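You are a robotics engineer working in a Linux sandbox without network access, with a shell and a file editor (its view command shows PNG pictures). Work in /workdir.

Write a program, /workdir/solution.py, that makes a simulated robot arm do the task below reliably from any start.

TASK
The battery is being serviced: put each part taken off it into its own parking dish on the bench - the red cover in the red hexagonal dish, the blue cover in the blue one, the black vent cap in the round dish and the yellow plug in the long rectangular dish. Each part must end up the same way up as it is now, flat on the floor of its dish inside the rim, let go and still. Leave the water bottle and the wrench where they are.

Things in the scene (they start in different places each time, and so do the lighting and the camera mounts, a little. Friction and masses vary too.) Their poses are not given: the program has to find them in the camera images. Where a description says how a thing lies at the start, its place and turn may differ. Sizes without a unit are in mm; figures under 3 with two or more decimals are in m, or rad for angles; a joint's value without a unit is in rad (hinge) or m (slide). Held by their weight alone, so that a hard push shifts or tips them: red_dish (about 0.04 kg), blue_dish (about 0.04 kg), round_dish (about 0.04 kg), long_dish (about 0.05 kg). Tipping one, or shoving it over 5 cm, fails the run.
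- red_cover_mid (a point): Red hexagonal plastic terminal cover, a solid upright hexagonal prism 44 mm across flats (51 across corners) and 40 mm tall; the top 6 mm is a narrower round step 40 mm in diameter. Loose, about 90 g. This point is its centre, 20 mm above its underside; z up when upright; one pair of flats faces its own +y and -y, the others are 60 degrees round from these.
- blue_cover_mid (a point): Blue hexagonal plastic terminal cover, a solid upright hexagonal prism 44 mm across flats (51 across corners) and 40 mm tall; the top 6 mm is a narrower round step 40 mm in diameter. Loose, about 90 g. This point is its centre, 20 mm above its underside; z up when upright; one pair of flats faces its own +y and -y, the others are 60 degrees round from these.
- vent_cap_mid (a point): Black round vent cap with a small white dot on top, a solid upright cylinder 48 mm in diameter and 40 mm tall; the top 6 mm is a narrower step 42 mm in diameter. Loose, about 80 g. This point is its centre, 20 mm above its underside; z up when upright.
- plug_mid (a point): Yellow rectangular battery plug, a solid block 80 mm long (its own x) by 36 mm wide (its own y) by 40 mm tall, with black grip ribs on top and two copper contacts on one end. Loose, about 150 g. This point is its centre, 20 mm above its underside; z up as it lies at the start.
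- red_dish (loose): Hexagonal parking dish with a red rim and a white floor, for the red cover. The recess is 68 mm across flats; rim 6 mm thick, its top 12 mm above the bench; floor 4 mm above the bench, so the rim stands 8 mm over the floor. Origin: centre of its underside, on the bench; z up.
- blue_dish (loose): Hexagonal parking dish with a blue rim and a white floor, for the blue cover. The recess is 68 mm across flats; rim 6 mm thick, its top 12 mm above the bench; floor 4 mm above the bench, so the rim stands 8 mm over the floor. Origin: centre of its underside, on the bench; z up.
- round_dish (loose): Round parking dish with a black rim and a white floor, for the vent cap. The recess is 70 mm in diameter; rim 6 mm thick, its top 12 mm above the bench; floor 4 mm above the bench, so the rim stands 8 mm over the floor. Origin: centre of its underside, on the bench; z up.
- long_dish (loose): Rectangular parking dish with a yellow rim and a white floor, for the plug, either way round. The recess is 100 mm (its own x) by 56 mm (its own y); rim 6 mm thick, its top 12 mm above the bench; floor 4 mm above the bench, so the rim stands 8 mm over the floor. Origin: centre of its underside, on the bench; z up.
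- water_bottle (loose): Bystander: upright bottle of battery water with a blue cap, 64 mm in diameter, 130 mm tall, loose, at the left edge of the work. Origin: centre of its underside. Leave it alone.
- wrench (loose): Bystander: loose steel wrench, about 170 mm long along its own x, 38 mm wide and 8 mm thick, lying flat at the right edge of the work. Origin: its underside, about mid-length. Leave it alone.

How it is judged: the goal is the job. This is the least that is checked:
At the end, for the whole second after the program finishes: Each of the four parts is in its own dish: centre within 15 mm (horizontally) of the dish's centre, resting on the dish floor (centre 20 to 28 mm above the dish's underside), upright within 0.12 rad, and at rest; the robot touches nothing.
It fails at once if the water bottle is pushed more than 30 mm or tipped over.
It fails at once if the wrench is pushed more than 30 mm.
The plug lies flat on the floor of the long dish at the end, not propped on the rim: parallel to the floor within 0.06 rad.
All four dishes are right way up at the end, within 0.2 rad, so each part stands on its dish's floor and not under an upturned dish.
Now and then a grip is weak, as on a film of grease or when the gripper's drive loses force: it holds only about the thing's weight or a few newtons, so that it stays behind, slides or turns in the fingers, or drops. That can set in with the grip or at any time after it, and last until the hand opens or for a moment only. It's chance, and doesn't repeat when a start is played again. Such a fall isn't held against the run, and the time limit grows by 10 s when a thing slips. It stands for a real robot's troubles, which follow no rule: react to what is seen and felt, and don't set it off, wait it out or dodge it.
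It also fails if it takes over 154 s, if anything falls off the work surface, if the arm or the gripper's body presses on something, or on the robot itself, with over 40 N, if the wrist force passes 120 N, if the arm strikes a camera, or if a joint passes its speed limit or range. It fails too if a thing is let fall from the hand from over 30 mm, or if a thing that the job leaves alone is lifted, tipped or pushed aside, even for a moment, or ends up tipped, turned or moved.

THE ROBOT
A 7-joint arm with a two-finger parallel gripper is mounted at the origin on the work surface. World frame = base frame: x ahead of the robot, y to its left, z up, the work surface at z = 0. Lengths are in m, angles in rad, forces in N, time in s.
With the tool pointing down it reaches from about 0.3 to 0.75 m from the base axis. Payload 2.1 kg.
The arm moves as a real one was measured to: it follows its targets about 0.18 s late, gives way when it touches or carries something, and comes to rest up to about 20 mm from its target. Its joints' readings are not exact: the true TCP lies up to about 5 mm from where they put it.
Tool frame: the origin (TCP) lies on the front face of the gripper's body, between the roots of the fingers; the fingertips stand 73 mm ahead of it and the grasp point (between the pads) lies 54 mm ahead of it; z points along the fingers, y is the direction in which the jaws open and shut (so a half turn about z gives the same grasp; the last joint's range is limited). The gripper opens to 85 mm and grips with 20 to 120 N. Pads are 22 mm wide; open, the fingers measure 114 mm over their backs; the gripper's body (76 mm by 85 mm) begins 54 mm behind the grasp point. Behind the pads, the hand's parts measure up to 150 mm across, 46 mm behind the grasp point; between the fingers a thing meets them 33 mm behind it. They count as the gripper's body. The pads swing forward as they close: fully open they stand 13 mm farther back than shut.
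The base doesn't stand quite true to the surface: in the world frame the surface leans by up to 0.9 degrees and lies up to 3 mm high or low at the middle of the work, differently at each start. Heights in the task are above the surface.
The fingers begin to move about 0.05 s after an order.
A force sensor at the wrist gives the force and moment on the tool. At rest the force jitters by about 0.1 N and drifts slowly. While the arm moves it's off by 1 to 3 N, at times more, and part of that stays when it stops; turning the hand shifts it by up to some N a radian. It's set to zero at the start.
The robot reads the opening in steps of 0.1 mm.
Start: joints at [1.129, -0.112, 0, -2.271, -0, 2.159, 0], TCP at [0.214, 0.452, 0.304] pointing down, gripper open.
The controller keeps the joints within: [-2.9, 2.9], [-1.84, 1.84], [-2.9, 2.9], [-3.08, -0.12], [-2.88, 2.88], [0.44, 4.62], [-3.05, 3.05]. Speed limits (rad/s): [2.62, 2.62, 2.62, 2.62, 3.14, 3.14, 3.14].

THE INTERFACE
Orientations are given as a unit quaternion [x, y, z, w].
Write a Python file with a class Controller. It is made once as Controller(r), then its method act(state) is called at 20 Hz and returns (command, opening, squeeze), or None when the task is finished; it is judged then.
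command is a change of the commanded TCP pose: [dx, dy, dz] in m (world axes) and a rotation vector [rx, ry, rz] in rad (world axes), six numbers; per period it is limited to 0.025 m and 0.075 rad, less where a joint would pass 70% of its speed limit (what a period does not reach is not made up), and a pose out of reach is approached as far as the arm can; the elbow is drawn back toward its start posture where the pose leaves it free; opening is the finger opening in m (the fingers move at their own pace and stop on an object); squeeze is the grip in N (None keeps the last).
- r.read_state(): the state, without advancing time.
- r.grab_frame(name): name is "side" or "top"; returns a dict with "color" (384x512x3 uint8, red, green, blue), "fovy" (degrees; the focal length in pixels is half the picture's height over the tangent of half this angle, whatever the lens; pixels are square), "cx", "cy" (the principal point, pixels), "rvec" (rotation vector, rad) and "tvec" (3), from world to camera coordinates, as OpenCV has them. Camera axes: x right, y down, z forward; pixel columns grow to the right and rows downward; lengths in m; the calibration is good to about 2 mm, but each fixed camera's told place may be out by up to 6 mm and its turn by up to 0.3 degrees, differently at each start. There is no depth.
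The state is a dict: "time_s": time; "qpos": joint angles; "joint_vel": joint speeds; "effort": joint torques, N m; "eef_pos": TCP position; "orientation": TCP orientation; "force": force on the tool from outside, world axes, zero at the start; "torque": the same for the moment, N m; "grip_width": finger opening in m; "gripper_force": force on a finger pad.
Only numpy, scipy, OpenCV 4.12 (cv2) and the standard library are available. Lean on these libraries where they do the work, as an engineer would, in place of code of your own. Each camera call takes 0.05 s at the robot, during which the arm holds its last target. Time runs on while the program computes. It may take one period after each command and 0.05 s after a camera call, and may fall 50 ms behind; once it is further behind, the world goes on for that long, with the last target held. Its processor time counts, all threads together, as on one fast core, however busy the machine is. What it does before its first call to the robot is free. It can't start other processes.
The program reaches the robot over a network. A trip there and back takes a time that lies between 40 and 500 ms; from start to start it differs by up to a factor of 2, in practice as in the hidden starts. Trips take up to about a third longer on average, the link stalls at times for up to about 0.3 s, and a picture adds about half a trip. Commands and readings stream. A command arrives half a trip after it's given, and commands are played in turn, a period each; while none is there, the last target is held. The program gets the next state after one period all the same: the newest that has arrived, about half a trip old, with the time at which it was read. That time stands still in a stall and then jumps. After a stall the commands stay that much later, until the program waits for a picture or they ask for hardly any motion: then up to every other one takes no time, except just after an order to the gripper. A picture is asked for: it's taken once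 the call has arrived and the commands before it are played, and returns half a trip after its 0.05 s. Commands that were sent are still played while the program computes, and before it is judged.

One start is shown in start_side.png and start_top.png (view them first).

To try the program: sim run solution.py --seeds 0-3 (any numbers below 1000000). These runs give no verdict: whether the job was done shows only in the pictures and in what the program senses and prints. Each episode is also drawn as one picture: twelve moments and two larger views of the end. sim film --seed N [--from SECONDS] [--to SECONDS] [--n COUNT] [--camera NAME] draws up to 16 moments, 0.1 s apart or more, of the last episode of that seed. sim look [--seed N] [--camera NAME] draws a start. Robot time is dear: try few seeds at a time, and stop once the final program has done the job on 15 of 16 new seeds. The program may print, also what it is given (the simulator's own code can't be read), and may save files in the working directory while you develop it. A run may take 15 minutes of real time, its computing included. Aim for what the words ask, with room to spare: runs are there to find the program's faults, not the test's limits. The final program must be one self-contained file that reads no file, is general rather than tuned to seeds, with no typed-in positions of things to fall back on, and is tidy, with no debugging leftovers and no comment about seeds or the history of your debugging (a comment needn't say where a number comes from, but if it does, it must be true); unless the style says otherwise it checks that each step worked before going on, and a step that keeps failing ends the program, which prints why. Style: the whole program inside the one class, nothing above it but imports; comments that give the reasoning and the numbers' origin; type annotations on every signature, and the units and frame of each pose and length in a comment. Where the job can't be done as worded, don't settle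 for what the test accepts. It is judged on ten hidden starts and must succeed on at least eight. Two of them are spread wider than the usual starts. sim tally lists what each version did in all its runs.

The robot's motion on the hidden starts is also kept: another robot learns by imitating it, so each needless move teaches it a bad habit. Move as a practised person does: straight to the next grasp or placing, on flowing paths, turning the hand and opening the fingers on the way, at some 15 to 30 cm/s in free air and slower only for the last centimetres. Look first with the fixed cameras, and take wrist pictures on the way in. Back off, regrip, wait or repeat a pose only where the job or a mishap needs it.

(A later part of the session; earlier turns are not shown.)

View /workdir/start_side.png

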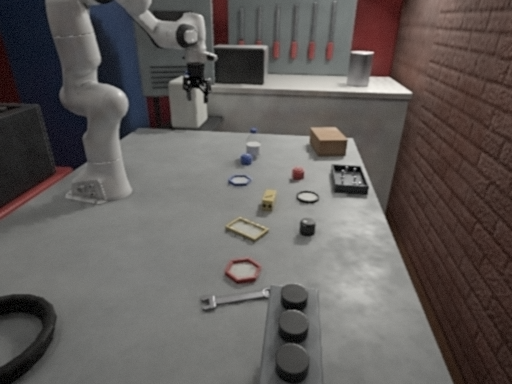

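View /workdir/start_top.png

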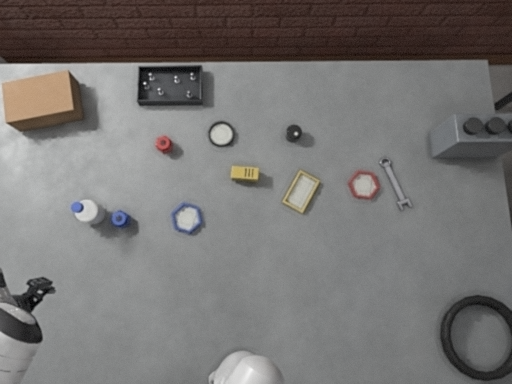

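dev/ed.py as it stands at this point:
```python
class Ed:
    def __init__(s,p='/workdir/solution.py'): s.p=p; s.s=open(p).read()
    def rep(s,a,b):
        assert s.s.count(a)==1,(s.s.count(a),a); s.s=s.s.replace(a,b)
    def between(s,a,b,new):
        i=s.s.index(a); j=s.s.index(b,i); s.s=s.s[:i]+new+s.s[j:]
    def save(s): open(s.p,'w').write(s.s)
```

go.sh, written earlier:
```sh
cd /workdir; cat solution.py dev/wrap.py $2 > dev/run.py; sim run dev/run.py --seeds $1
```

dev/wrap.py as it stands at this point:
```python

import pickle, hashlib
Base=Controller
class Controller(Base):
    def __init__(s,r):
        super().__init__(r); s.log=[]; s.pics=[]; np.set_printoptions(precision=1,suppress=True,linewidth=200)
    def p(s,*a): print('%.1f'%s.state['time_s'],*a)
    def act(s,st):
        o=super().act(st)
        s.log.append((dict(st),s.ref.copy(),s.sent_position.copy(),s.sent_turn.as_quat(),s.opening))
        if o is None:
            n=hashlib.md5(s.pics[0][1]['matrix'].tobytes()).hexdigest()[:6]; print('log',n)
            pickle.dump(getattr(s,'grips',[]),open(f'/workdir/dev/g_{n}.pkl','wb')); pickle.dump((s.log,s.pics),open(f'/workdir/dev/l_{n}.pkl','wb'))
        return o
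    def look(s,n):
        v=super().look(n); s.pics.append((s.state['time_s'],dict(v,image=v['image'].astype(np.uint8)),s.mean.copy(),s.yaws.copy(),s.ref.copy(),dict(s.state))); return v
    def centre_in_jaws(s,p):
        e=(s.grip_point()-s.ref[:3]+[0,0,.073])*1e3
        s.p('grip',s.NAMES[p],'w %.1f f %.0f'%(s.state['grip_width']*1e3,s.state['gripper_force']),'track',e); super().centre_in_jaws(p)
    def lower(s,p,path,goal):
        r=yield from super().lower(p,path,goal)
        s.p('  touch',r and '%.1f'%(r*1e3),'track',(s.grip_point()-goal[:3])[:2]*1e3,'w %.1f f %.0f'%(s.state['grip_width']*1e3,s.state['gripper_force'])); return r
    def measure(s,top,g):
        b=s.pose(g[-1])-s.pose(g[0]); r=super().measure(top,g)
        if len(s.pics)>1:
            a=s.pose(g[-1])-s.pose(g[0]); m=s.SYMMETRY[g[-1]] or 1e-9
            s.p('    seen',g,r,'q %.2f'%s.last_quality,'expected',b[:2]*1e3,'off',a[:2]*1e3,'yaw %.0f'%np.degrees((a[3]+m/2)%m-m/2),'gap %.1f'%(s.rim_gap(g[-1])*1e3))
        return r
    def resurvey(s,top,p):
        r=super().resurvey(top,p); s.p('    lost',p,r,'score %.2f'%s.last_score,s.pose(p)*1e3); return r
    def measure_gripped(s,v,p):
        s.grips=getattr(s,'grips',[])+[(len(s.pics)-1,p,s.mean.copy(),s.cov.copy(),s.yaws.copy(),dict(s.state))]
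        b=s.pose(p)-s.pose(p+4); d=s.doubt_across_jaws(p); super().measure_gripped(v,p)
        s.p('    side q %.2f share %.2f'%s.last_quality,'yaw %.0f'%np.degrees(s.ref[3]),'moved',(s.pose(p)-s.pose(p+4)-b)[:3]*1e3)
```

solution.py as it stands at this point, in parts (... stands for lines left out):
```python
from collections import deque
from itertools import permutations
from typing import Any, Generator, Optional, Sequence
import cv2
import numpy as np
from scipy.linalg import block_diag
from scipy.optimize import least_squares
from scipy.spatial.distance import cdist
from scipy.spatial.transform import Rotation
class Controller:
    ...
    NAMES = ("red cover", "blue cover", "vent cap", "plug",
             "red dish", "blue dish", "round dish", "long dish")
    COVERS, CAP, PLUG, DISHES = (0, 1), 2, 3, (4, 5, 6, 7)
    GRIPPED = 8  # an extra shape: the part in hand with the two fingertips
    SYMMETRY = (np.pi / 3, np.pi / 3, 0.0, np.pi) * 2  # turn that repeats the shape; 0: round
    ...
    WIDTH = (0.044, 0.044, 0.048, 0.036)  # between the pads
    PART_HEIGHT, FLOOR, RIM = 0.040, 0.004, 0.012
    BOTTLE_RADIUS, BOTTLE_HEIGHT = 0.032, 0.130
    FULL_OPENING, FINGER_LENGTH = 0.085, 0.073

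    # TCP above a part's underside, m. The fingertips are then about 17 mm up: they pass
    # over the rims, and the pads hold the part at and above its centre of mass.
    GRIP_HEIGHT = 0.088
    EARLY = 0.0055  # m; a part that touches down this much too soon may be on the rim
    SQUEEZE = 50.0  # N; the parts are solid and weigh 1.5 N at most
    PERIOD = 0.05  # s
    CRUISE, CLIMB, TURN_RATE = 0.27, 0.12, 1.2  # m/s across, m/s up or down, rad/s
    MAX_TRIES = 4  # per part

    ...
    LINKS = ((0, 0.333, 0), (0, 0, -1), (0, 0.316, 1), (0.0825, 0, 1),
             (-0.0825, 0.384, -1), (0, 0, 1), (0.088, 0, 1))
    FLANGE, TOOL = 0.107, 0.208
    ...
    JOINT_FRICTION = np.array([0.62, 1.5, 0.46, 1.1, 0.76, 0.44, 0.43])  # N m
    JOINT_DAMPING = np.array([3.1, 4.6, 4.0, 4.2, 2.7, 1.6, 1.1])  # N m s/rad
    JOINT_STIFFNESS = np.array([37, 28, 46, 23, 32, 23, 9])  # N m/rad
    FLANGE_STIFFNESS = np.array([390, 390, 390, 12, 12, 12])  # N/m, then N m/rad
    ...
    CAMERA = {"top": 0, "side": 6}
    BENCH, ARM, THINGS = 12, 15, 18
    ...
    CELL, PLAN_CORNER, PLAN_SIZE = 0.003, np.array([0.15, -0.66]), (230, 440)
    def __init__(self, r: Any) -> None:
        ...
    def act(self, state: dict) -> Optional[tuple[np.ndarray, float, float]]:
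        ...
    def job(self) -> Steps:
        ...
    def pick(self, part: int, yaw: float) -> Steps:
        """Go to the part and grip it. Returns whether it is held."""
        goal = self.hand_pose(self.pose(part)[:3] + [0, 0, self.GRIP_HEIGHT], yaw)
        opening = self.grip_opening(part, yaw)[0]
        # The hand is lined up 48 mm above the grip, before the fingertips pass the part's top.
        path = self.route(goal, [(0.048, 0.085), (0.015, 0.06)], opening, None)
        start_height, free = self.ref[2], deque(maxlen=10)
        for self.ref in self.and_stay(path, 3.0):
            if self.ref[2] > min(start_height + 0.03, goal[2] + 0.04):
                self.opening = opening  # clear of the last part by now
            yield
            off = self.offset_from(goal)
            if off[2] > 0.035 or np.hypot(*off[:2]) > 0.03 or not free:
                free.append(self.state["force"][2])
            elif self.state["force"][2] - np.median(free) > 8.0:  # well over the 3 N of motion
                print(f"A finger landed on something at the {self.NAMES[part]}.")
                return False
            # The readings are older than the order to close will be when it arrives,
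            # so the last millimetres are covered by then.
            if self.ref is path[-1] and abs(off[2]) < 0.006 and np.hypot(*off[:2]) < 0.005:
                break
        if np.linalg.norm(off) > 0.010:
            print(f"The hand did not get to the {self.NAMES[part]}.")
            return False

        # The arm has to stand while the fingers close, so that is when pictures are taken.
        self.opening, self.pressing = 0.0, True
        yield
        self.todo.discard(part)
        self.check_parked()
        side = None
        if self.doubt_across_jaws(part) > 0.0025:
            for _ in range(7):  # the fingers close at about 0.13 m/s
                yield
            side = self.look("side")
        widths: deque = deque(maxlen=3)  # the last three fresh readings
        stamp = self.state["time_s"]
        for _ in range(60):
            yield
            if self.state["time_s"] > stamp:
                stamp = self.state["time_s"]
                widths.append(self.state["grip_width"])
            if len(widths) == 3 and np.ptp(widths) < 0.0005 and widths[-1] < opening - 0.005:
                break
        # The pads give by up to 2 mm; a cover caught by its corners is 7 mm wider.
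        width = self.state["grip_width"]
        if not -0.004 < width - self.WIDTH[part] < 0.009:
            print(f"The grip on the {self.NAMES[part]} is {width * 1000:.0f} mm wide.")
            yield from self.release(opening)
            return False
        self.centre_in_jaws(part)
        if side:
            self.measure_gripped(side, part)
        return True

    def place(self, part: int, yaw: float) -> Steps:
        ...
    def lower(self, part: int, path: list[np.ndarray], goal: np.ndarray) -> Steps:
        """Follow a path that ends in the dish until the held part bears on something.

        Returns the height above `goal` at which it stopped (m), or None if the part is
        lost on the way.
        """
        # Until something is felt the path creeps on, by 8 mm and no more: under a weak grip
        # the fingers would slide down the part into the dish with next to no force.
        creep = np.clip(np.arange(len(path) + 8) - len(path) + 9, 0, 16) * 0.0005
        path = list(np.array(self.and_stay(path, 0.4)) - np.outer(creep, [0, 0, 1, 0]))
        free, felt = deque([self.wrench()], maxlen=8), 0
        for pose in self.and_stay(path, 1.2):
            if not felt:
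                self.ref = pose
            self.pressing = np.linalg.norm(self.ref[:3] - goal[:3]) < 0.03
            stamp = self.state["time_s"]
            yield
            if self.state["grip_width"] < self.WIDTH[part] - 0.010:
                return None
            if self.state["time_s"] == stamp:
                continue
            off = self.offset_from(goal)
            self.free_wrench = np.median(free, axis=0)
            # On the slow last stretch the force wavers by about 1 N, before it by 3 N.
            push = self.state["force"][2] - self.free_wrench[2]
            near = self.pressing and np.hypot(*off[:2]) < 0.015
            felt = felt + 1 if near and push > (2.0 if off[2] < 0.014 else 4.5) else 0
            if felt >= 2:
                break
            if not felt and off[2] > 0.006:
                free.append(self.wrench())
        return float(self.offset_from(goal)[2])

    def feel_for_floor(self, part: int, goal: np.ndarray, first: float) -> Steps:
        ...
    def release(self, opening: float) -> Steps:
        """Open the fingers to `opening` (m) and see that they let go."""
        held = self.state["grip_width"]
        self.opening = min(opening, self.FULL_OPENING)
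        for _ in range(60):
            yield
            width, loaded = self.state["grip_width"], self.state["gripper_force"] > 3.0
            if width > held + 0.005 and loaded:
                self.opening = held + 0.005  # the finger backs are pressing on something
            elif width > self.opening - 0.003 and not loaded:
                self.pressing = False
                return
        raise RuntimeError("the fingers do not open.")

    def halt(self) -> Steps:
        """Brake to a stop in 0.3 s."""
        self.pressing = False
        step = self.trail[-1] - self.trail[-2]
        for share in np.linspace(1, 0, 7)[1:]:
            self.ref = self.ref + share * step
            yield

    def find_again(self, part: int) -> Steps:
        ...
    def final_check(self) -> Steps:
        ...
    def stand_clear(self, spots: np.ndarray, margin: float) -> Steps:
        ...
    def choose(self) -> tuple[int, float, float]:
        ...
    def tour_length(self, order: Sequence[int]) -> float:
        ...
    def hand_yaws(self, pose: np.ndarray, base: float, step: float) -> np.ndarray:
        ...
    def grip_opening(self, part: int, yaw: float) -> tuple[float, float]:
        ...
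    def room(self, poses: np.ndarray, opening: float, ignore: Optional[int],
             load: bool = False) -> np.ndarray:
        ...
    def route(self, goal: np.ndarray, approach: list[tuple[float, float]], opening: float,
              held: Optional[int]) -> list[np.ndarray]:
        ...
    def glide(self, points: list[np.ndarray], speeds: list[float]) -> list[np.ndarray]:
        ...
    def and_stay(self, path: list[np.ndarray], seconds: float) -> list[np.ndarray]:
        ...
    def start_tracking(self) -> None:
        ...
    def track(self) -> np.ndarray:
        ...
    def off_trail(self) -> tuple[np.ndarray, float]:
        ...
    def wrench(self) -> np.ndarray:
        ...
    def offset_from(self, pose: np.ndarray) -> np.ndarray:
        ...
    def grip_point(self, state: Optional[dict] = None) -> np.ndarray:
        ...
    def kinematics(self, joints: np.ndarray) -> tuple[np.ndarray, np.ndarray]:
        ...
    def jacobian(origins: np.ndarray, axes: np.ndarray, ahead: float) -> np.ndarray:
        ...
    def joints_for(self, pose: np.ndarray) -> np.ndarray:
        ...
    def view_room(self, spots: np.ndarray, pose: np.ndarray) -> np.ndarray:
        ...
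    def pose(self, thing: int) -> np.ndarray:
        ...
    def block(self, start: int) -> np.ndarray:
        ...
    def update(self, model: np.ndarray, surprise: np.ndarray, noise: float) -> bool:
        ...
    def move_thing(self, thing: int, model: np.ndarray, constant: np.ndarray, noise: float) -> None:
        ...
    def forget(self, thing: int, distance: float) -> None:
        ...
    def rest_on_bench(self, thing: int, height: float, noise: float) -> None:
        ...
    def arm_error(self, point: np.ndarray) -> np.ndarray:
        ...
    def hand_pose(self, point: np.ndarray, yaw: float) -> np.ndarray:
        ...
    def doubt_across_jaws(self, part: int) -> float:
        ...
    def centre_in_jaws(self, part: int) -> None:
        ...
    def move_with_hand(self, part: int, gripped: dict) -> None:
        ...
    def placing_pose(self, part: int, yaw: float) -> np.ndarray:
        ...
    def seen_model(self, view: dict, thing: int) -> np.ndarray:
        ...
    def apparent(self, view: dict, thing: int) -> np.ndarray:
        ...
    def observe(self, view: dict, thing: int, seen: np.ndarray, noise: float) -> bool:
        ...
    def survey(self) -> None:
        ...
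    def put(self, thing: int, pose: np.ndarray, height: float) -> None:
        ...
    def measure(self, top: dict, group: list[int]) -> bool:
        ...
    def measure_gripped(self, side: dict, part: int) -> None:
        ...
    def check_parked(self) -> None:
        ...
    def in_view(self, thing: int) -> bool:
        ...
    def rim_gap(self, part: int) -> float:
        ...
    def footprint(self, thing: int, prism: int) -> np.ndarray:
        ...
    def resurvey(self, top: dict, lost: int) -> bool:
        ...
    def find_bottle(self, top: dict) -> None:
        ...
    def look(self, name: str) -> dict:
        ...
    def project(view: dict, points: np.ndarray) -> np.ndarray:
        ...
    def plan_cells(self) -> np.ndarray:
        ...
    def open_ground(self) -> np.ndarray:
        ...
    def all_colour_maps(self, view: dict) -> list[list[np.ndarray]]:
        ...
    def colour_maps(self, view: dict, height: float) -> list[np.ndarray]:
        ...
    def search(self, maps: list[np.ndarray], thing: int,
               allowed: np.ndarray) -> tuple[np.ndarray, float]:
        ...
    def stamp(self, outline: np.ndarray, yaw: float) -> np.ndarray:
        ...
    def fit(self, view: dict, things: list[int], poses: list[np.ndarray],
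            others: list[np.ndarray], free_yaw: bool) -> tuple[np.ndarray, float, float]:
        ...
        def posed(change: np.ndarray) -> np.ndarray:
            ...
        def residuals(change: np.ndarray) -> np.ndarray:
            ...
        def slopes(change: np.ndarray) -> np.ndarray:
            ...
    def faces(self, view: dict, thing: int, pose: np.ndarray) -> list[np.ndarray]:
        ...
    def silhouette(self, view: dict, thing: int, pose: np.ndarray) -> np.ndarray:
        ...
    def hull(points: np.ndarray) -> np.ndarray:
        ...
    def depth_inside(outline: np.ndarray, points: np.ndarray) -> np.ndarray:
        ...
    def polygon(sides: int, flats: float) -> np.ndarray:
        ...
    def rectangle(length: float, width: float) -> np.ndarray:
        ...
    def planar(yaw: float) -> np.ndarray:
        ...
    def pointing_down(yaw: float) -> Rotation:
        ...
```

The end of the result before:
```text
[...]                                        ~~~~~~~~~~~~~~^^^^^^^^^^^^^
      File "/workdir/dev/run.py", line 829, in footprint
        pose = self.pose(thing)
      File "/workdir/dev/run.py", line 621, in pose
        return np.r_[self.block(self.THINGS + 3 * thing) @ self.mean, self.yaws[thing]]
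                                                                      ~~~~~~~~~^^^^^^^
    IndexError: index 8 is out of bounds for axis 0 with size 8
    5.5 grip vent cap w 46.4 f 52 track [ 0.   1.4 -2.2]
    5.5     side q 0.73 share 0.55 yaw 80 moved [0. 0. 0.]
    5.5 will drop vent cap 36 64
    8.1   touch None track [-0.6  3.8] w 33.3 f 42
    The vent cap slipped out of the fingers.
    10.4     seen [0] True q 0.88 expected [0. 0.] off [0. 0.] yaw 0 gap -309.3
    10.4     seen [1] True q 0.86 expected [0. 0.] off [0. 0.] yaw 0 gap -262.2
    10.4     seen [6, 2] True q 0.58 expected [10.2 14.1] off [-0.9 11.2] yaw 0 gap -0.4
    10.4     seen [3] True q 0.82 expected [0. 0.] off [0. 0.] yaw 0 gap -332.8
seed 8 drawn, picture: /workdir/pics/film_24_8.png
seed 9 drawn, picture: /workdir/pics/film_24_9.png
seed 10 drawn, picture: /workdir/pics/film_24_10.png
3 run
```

```bash
cd /workdir/dev; python3 - <<'E'
from ed import Ed
e=Ed()
e.rep("""            if self.state["grip_width"] < self.WIDTH[part] - 0.010:
                return None
""","""            width, loaded = self.state["grip_width"], self.state["gripper_force"] > 3.0
            if width < 0.012 or (width < self.WIDTH[part] - 0.006 and not loaded):
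                return None
""")
e.rep('''        """Brake to a stop in 0.3 s."""
        self.pressing = False
        step = self.trail[-1] - self.trail[-2]
        for share in np.linspace(1, 0, 7)[1:]:
            self.ref = self.ref + share * step
''','''        """Brake to a stop in 0.3 s and stay above the fallen part."""
        self.pressing = False
        step = (self.trail[-1] - self.trail[-2]) * [1, 1, 0, 1]
        for share in np.linspace(1, 0, 7)[1:]:
            self.ref = self.ref + share * step
            self.ref[2] += np.clip(self.GRIP_HEIGHT + 0.045 - self.ref[2], 0, 0.006)
''')
e.rep("(0.048, 0.085), (0.015, 0.06)","(0.048, 0.085), (0.015, 0.045)"); e.rep("GRIP_HEIGHT = 0.088","GRIP_HEIGHT = 0.089")
e.save()
w=Ed('wrap.py'); w.rep("if len(s.pics)>1:","if len(s.pics)>1 and (len(g)>1 or not r):"); w.rep("s.rim_gap(g[-1])","s.rim_gap(g[-1]%4)"); w.save()
E
sh go.sh 8-10 dev/drop.py
```

```text
seed 8: ran (76.05 s, 3.46 s of it while the program computed)
  peaks (forces smoothed over 0.04 s; joint_speed as a share of its limit): {'wrist_N': 15.43, 'joint_speed': 0.45}
  printed:
    5.7 grip plug w 35.2 f 52 track [-1.7  1.6 -4.4]
    5.7     side q 0.77 share 0.67 yaw 133 moved [-4.  -3.1 -0. ]
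    5.7 will drop plug 5 60
    6.6   touch None track [-259.8  -92.2] w 28.8 f 0
    The plug slipped out of the fingers.
    8.4     lost 3 True score 0.94 [ 450.1    3.9   -0.1 2315.7]
    12.0 grip plug w 35.2 f 51 track [ 0.4  0.4 -1.2]
    15.0   touch 0.2 track [ 1.7 -1.5] w 35.2 f 52
    18.5 grip blue cover w 43.4 f 50 track [1.9 1.  0.9]
    18.5 will drop blue cover 29 61
    20.7   touch None track [15.9 27.4] w 35.5 f 0
    The blue cover slipped out of the fingers.
    22.6     seen [7, 3] True q 0.48 expected [ 14.5 -35.6] off [ 11.  -27.7] yaw 63 gap -25.7
    22.6     lost 1 True score 0.96 [444.3 -55.3   0.3 877.6]
    25.8     seen [7, 3] True q 0.47 expected [ 11.  -27.7] off [ 10.1 -26.9] yaw 63 gap -25.8
    The plug is not well inside its dish.
    27.0 grip vent cap w 46.2 f 51 track [1.  0.6 0.2]
    27.0     side q 0.74 share 0.59 yaw 82 moved [0. 0. 0.]
    27.0 will drop vent cap 38 61
    29.4   touch 24.6 track [ 2.4 -3.9] w 52.6 f 3
    32.8     seen [6, 2] True q 0.53 expected [ 2.6 -4. ] off [-5.9 -5.7] yaw 0 gap 2.6
    The vent cap is not well inside its dish.
    33.3 grip blue cover w 42.9 f 54 track [0.7 0.7 0.3]
    35.5   touch -1.3 track [ 0.9 -0.6] w 42.9 f 55
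    39.3 grip vent cap w 45.1 f 51 track [ 1.1 -0.   1.1]
    40.8   touch 6.6 track [ 0.9 -0.5] w 45.1 f 52
    The vent cap touched 7 mm early.
    43.5   touch -0.6 track [0.5 0.7] w 45.1 f 51
    47.2 grip red cover w 43.8 f 50 track [-2.2  0.4 -0.3]
    47.2     side q 0.82 share 0.60 yaw 69 moved [ 2.9 -0.7  0.5]
    47.2 will drop red cover 33 80
    49.5   touch None track [  38.4 -199.5] w 36.7 f 0
    The red cover slipped out of the fingers.
    50.9     seen [5, 1] True q 0.74 expected [ 0.7 -3.9] off [ 3.7 -0.4] yaw -5 gap 7.5
    50.9     seen [6, 2] True q 0.66 expected [3.2 4.8] off [5.8 9.3] yaw 0 gap -0.3
    50.9     seen [7, 3] True q 0.49 expected [ 15.9 -38.8] off [ 10.7 -26.7] yaw 62 gap -25.3
    50.9     lost 0 True score 0.98 [ 495.7   77.9   -0.7 1001.7]
    54.3     seen [5, 1] True q 0.70 expected [ 3.7 -0.4] off [ 3.4 -0.5] yaw 3 gap 8.1
    54.3     seen [6, 2] True q 0.65 expected [5.8 9.3] off [5.7 9.1] yaw 0 gap -0.1
    The vent cap is not well inside its dish.
    54.9 grip red cover w 43.2 f 51 track [ 0.5 -0.7  1.2]
    58.0   touch -0.6 track [ 0.4 -0.1] w 43.2 f 51
    62.3     seen [4, 0] True q 0.77 expected [ 0.4 -0.1] off [-3.   2.2] yaw 3 gap 7.7
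    63.0 grip vent cap w 46.3 f 51 track [0.5 1.9 0.3]
    64.8   touch -0.4 track [-0.2  0.7] w 46.3 f 52
    A finger landed on something at the plug.
    69.2     seen [5, 1] True q 0.71 expected [ 0. -3.] off [ 3.2 -0.3] yaw 4 gap 8.3
    69.2     seen [6, 2] True q 0.62 expected [ 3.3 -7.8] off [ 4.9 -1. ] yaw 0 gap 5.8
    69.2     seen [7, 3] True q 0.49 expected [ 12.7 -33.4] off [ 12.6 -18.8] yaw -62 gap -18.4
    69.2     lost 3 True score 0.78 [ 719.6   72.2    2.3 1198.4]
    A finger landed on something at the plug.
    73.8     seen [5, 1] True q 0.72 expected [-0.2 -2.6] off [ 3.  -0.3] yaw 2 gap 8.8
    73.8     seen [6, 2] True q 0.63 expected [ 1.6 -3.1] off [1.5 0.3] yaw 0 gap 9.1
    73.8     seen [7, 3] True q 0.54 expected [ 19.1 -30.9] off [ 12.1 -27.8] yaw 62 gap -25.0
    73.8     lost 3 True score 0.77 [722.6  63.4  -1.7 232.3]
    Stopped: the plug is not parked after 4 tries.
    log d98e53
seed 9: ran (61.91 s, 2.96 s of it while the program computed)
  peaks (forces smoothed over 0.04 s; joint_speed as a share of its limit): {'wrist_N': 10.36, 'joint_speed': 0.37}
  printed:
    5.5 grip vent cap w 46.2 f 52 track [ 0.9  0.8 -1.8]
    5.5     side q 0.65 share 0.59 yaw 80 moved [-1.9  1.   0.3]
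    5.5 will drop vent cap 10 47
    6.8   touch None track [ 11.  -69.5] w 37.0 f 0
    The vent cap slipped out of the fingers.
    8.4     lost 2 True score 0.78 [503.7 106.4   0.6   0. ]
    12.3 grip vent cap w 46.0 f 51 track [0.5 0.8 0.4]
    14.7   touch 1.5 track [ 0.4 -0.9] w 45.8 f 53
    19.1 grip red cover w 42.7 f 53 track [-1.4  1.  -0.6]
    19.1     side q 0.82 share 0.61 yaw 132 moved [4.2 4.5 0.7]
    19.1 will drop red cover 29 50
    21.4   touch 15.1 track [ 3.9 -0.2] w 39.7 f 54
    24.7     seen [4, 0] True q 0.76 expected [ 4.  -0.2] off [-6.1  7. ] yaw 14 gap 0.7
    The red cover is not well inside its dish.
    24.7     seen [6, 2] True q 0.51 expected [ 1.8 -0.5] off [ 0.3 -2.6] yaw -0 gap 8.1
    25.6 grip blue cover w 42.7 f 53 track [ 1.4  0.7 -0.6]
    25.6 will drop blue cover 16 61
    27.1   touch None track [ -82.9 -168.9] w 36.7 f 0
    The blue cover slipped out of the fingers.
    28.5     seen [4, 0] True q 0.74 expected [20.6 23.8] off [-1.  10.9] yaw 18 gap -1.3
    28.5     lost 1 True score 0.99 [485.3  72.7   0.9 850.3]
    32.5 grip blue cover w 43.0 f 51 track [ 1.5 -0.1  1. ]
    35.9   touch -2.8 track [0.2 0.7] w 43.0 f 51
    39.5 grip red cover w 42.7 f 52 track [-0.4  0.5  1.3]
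    41.9   touch -2.3 track [ 0.2 -0.8] w 42.7 f 52
    46.2     seen [4, 0] True q 0.77 expected [ 0.3 -0.8] off [-0.9 -3.9] yaw 6 gap 7.1
    46.2     seen [5, 1] True q 0.76 expected [-0.2  0.2] off [-2.  -0.7] yaw -2 gap 9.5
    47.2 grip plug w 35.1 f 51 track [-1.1  2.6  0.5]
    47.2 will drop plug 7 54
    48.3   touch None track [-101.1  -61.1] w 23.7 f 0
    The plug slipped out of the fingers.
    50.2     seen [5, 1] True q 0.77 expected [14.  17.7] off [-2.2 -0.2] yaw -7 gap 8.5
    50.2     seen [6, 2] True q 0.52 expected [11.5 18. ] off [2.9 2.3] yaw 0 gap 6.8
    50.2     lost 3 True score 0.95 [ 520.5 -288.1   -0.2 2214. ]
    53.6     seen [5, 1] True q 0.77 expected [-2.2 -0.2] off [-2.5 -0.8] yaw -2 gap 8.9
    53.6     seen [6, 2] True q 0.54 expected [2.9 2.3] off [1.4 0.4] yaw 0 gap 9.2
    54.4 grip plug w 35.2 f 50 track [-0.7  1.8  1.2]
    57.2   touch -0.9 track [0.5 0.2] w 35.2 f 51
    59.9     seen [7, 3] True q 0.73 expected [0.5 0.1] off [2.8 2.6] yaw -1 gap 6.4
    Done: all four parts were seen in their dishes.
    log adaa32
seed 10: ran (69.81 s, 2.89 s of it while the program computed)
  peaks (forces smoothed over 0.04 s; joint_speed as a share of its limit): {'wrist_N': 11.91, 'joint_speed': 0.35}
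  printed:
    5.5 grip vent cap w 47.0 f 30 track [ 0.3  1.  -2. ]
    5.5     side q 0.77 share 0.56 yaw 80 moved [0. 0. 0.]
    5.5 will drop vent cap 15 64
    7.1   touch None track [ 88.4 199.5] w 34.5 f 0
    The vent cap slipped out of the fingers.
    8.8     seen [4, 2] True q 0.71 expected [15.9 54.9] off [19.1 54.9] yaw -0 gap -274.4
    8.8     lost 2 True score 0.82 [523.3 160.5   5.8   0. ]
    12.9 grip blue cover w 43.7 f 13 track [ 1.   1.7 -0.7]
    12.9     side q 0.72 share 0.59 yaw 50 moved [-1.   1.1  0.3]
    12.9 will drop blue cover 37 60
    15.6   touch 19.2 track [ 5.2 -2.3] w 36.0 f 62
    18.8     seen [5, 1] True q 0.76 expected [ 5.4 -2.3] off [ 4.2 10.8] yaw -6 gap -0.7
    The blue cover is not well inside its dish.
    19.6 grip vent cap w 46.6 f 51 track [ 1.2  1.2 -0.6]
    22.5   touch 3.3 track [ 1.2 -1. ] w 46.6 f 51
    25.9     seen [6, 2] True q 0.60 expected [ 1.1 -1. ] off [1.2 2.1] yaw 0 gap 8.2
    26.5 grip blue cover w 43.0 f 51 track [1.5 0.  1.4]
    28.2   touch 4.8 track [1.1 0.8] w 42.5 f 57
    32.3 grip red cover w 42.9 f 53 track [ 0.9 -2.1  0.6]
    32.3     side q 0.77 share 0.48 yaw -10 moved [0.6 3.6 0.5]
    32.3 will drop red cover 6 64
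    33.3   touch None track [ 188.7 -256. ] w 36.7 f 0
    The red cover slipped out of the fingers.
    34.9     seen [6, 2] True q 0.60 expected [8.7 8.8] off [1.2 2.5] yaw 0 gap 7.8
    34.9     lost 0 True score 0.91 [ 696.3 -152.2   -1.3  751.8]
    38.7 grip red cover w 43.6 f 50 track [ 0.7 -0.4  1.5]
    42.0   touch -0.7 track [1.2 0.5] w 43.6 f 50
    45.9 grip plug w 35.1 f 51 track [1.4 0.6 1.6]
    45.9 will drop plug 22 75
    47.6   touch None track [  28.6 -272.4] w 28.8 f 0
    The plug slipped out of the fingers.
    49.1     seen [4, 0] True q 0.77 expected [ 14.4 -10. ] off [ 3.2 -3.4] yaw 17 gap 4.8
    49.1     seen [5, 1] True q 0.77 expected [11.  -0.7] off [ 3.9 -0.2] yaw -7 gap 7.0
    49.1     seen [6, 2] True q 0.64 expected [8.2 8.8] off [2.3 2.6] yaw 0 gap 7.1
    49.1     seen [5, 3] True q 0.83 expected [-75.7 -25.8] off [-74.2 -28. ] yaw 81 gap -231.5
    49.1     lost 3 True score 0.94 [ 583.6    4.    -0.  2258.9]
    53.4 grip plug w 35.1 f 52 track [-0.5 -0.   1.7]
    56.8   touch 0.4 track [0.4 0.3] w 35.1 f 52
    59.5     seen [4, 0] True q 0.78 expected [ 3.2 -3.4] off [ 3.2 -3.3] yaw 18 gap 4.8
    The red cover is not well inside its dish.
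    59.5     seen [5, 1] True q 0.74 expected [ 3.8 -0.4] off [ 3.9 -0.4] yaw -7 gap 7.1
    59.5     seen [6, 2] True q 0.60 expected [2.3 2.6] off [1.5 2.6] yaw 0 gap 7.7
    59.5     seen [7, 3] True q 0.77 expected [0.4 0.4] off [-1.8  0.7] yaw 0 gap 8.1
    63.2 grip red cover w 45.3 f 50 track [1.4 0.9 1. ]
    65.4   touch -0.7 track [ 0.2 -0.5] w 45.3 f 50
    67.8     seen [4, 0] True q 0.79 expected [ 0.2 -0.6] off [ 0.7 -2.7] yaw -18 gap 6.4
    Done: all four parts were seen in their dishes.
    log 9d27b1
seed 8 drawn, picture: /workdir/pics/film_27_8.png
seed 9 drawn, picture: /workdir/pics/film_27_9.png
seed 10 drawn, picture: /workdir/pics/film_27_10.png
3 run
```

```bash
cd /workdir/dev; cat > gs.py <<'E'
import sys,pickle,cv2,numpy as np
sys.path.insert(0,'/workdir')
from solution import Controller
np.set_printoptions(precision=1,suppress=True)
class C(Controller):
    def observe(s,v,t,seen,n):
        s.seen=seen; s.exp=s.apparent(v,t); s.inn=s.project(v,seen[:3])-s.project(v,s.exp[:3]); s.ok=super().observe(v,t,seen,n); return s.ok
rows=[]
for n in sys.argv[1:]:
    log,pics=pickle.load(open(f'l_{n}.pkl','rb'))
    for k,p,m,cov,y,st in pickle.load(open(f'g_{n}.pkl','rb')):
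        c=C(None); c.mean,c.cov,c.yaws,c.state=m,cov,y,st; v=dict(pics[k][1]); v['image']=v['image'].astype(np.float32); c.seen=None
        c.measure_gripped(v,p)
        if c.seen is None: print(n,p,'nofit'); continue
        print(n,p,c.inn,c.ok,c.last_quality)
        u=c.project(v,c.exp[:3]).astype(int)-[20,27]; im=cv2.resize(v['image'][u[1]:u[1]+40,u[0]:u[0]+40,::-1].astype(np.uint8),None,fx=8,fy=8,interpolation=cv2.INTER_CUBIC); im0=im.copy()
        for f in c.faces(v,8,c.seen): cv2.polylines(im,[((f-u+.5)*8).astype(np.int32)],True,(0,255,0))
        cv2.polylines(im,[((c.silhouette(v,p,c.exp)-u+.5)*8).astype(np.int32)],True,(255,0,255)); rows.append(np.hstack([im0,im]))
while len(rows)%3: rows.append(rows[0]*0)
cv2.imwrite('m.png',np.vstack([np.hstack(rows[i:i+3]) for i in range(0,len(rows),3)]))
E
python3 gs.py d98e53 adaa32 9d27b1 e5ae52 75a7d1 dca818 83a89b
```

View /workdir/dev/m.png

```text
d98e53 3 [-1.5  0.2] True (0.769927791038215, 0.6661392405063291)
d98e53 2 [ 0.7 -1.9] False (0.7402909631610459, 0.5885650224215246)
d98e53 0 [ 1.4 -0.9] True (0.8154068893936915, 0.598937583001328)
adaa32 2 [-0.5 -1.2] True (0.6517400593170941, 0.5910780669144982)
adaa32 0 [ 1.2 -1.9] True (0.8155297242559743, 0.6073298429319371)
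9d27b1 2 [-0.9 -2. ] False (0.7700552436179231, 0.5604166666666667)
9d27b1 1 [-0.2 -0.7] True (0.7194471882431746, 0.5892857142857143)
9d27b1 0 [ 0.5 -1. ] True (0.7733804576454091, 0.48465266558966075)
e5ae52 0 [-0.8 -1.1] True (0.8677455775664645, 0.5971223021582733)
75a7d1 3 [-0.5 -0.4] True (0.7673756272442659, 0.7032710280373832)
dca818 2 [-0.6 -1.4] True (0.6769073416694561, 0.6359447004608295)
83a89b 2 [-0.9 -1.5] True (0.7837243533472609, 0.6227272727272727)
83a89b 0 [-0.3 -1.2] True (0.7989792614073348, 0.6185383244206774)
```

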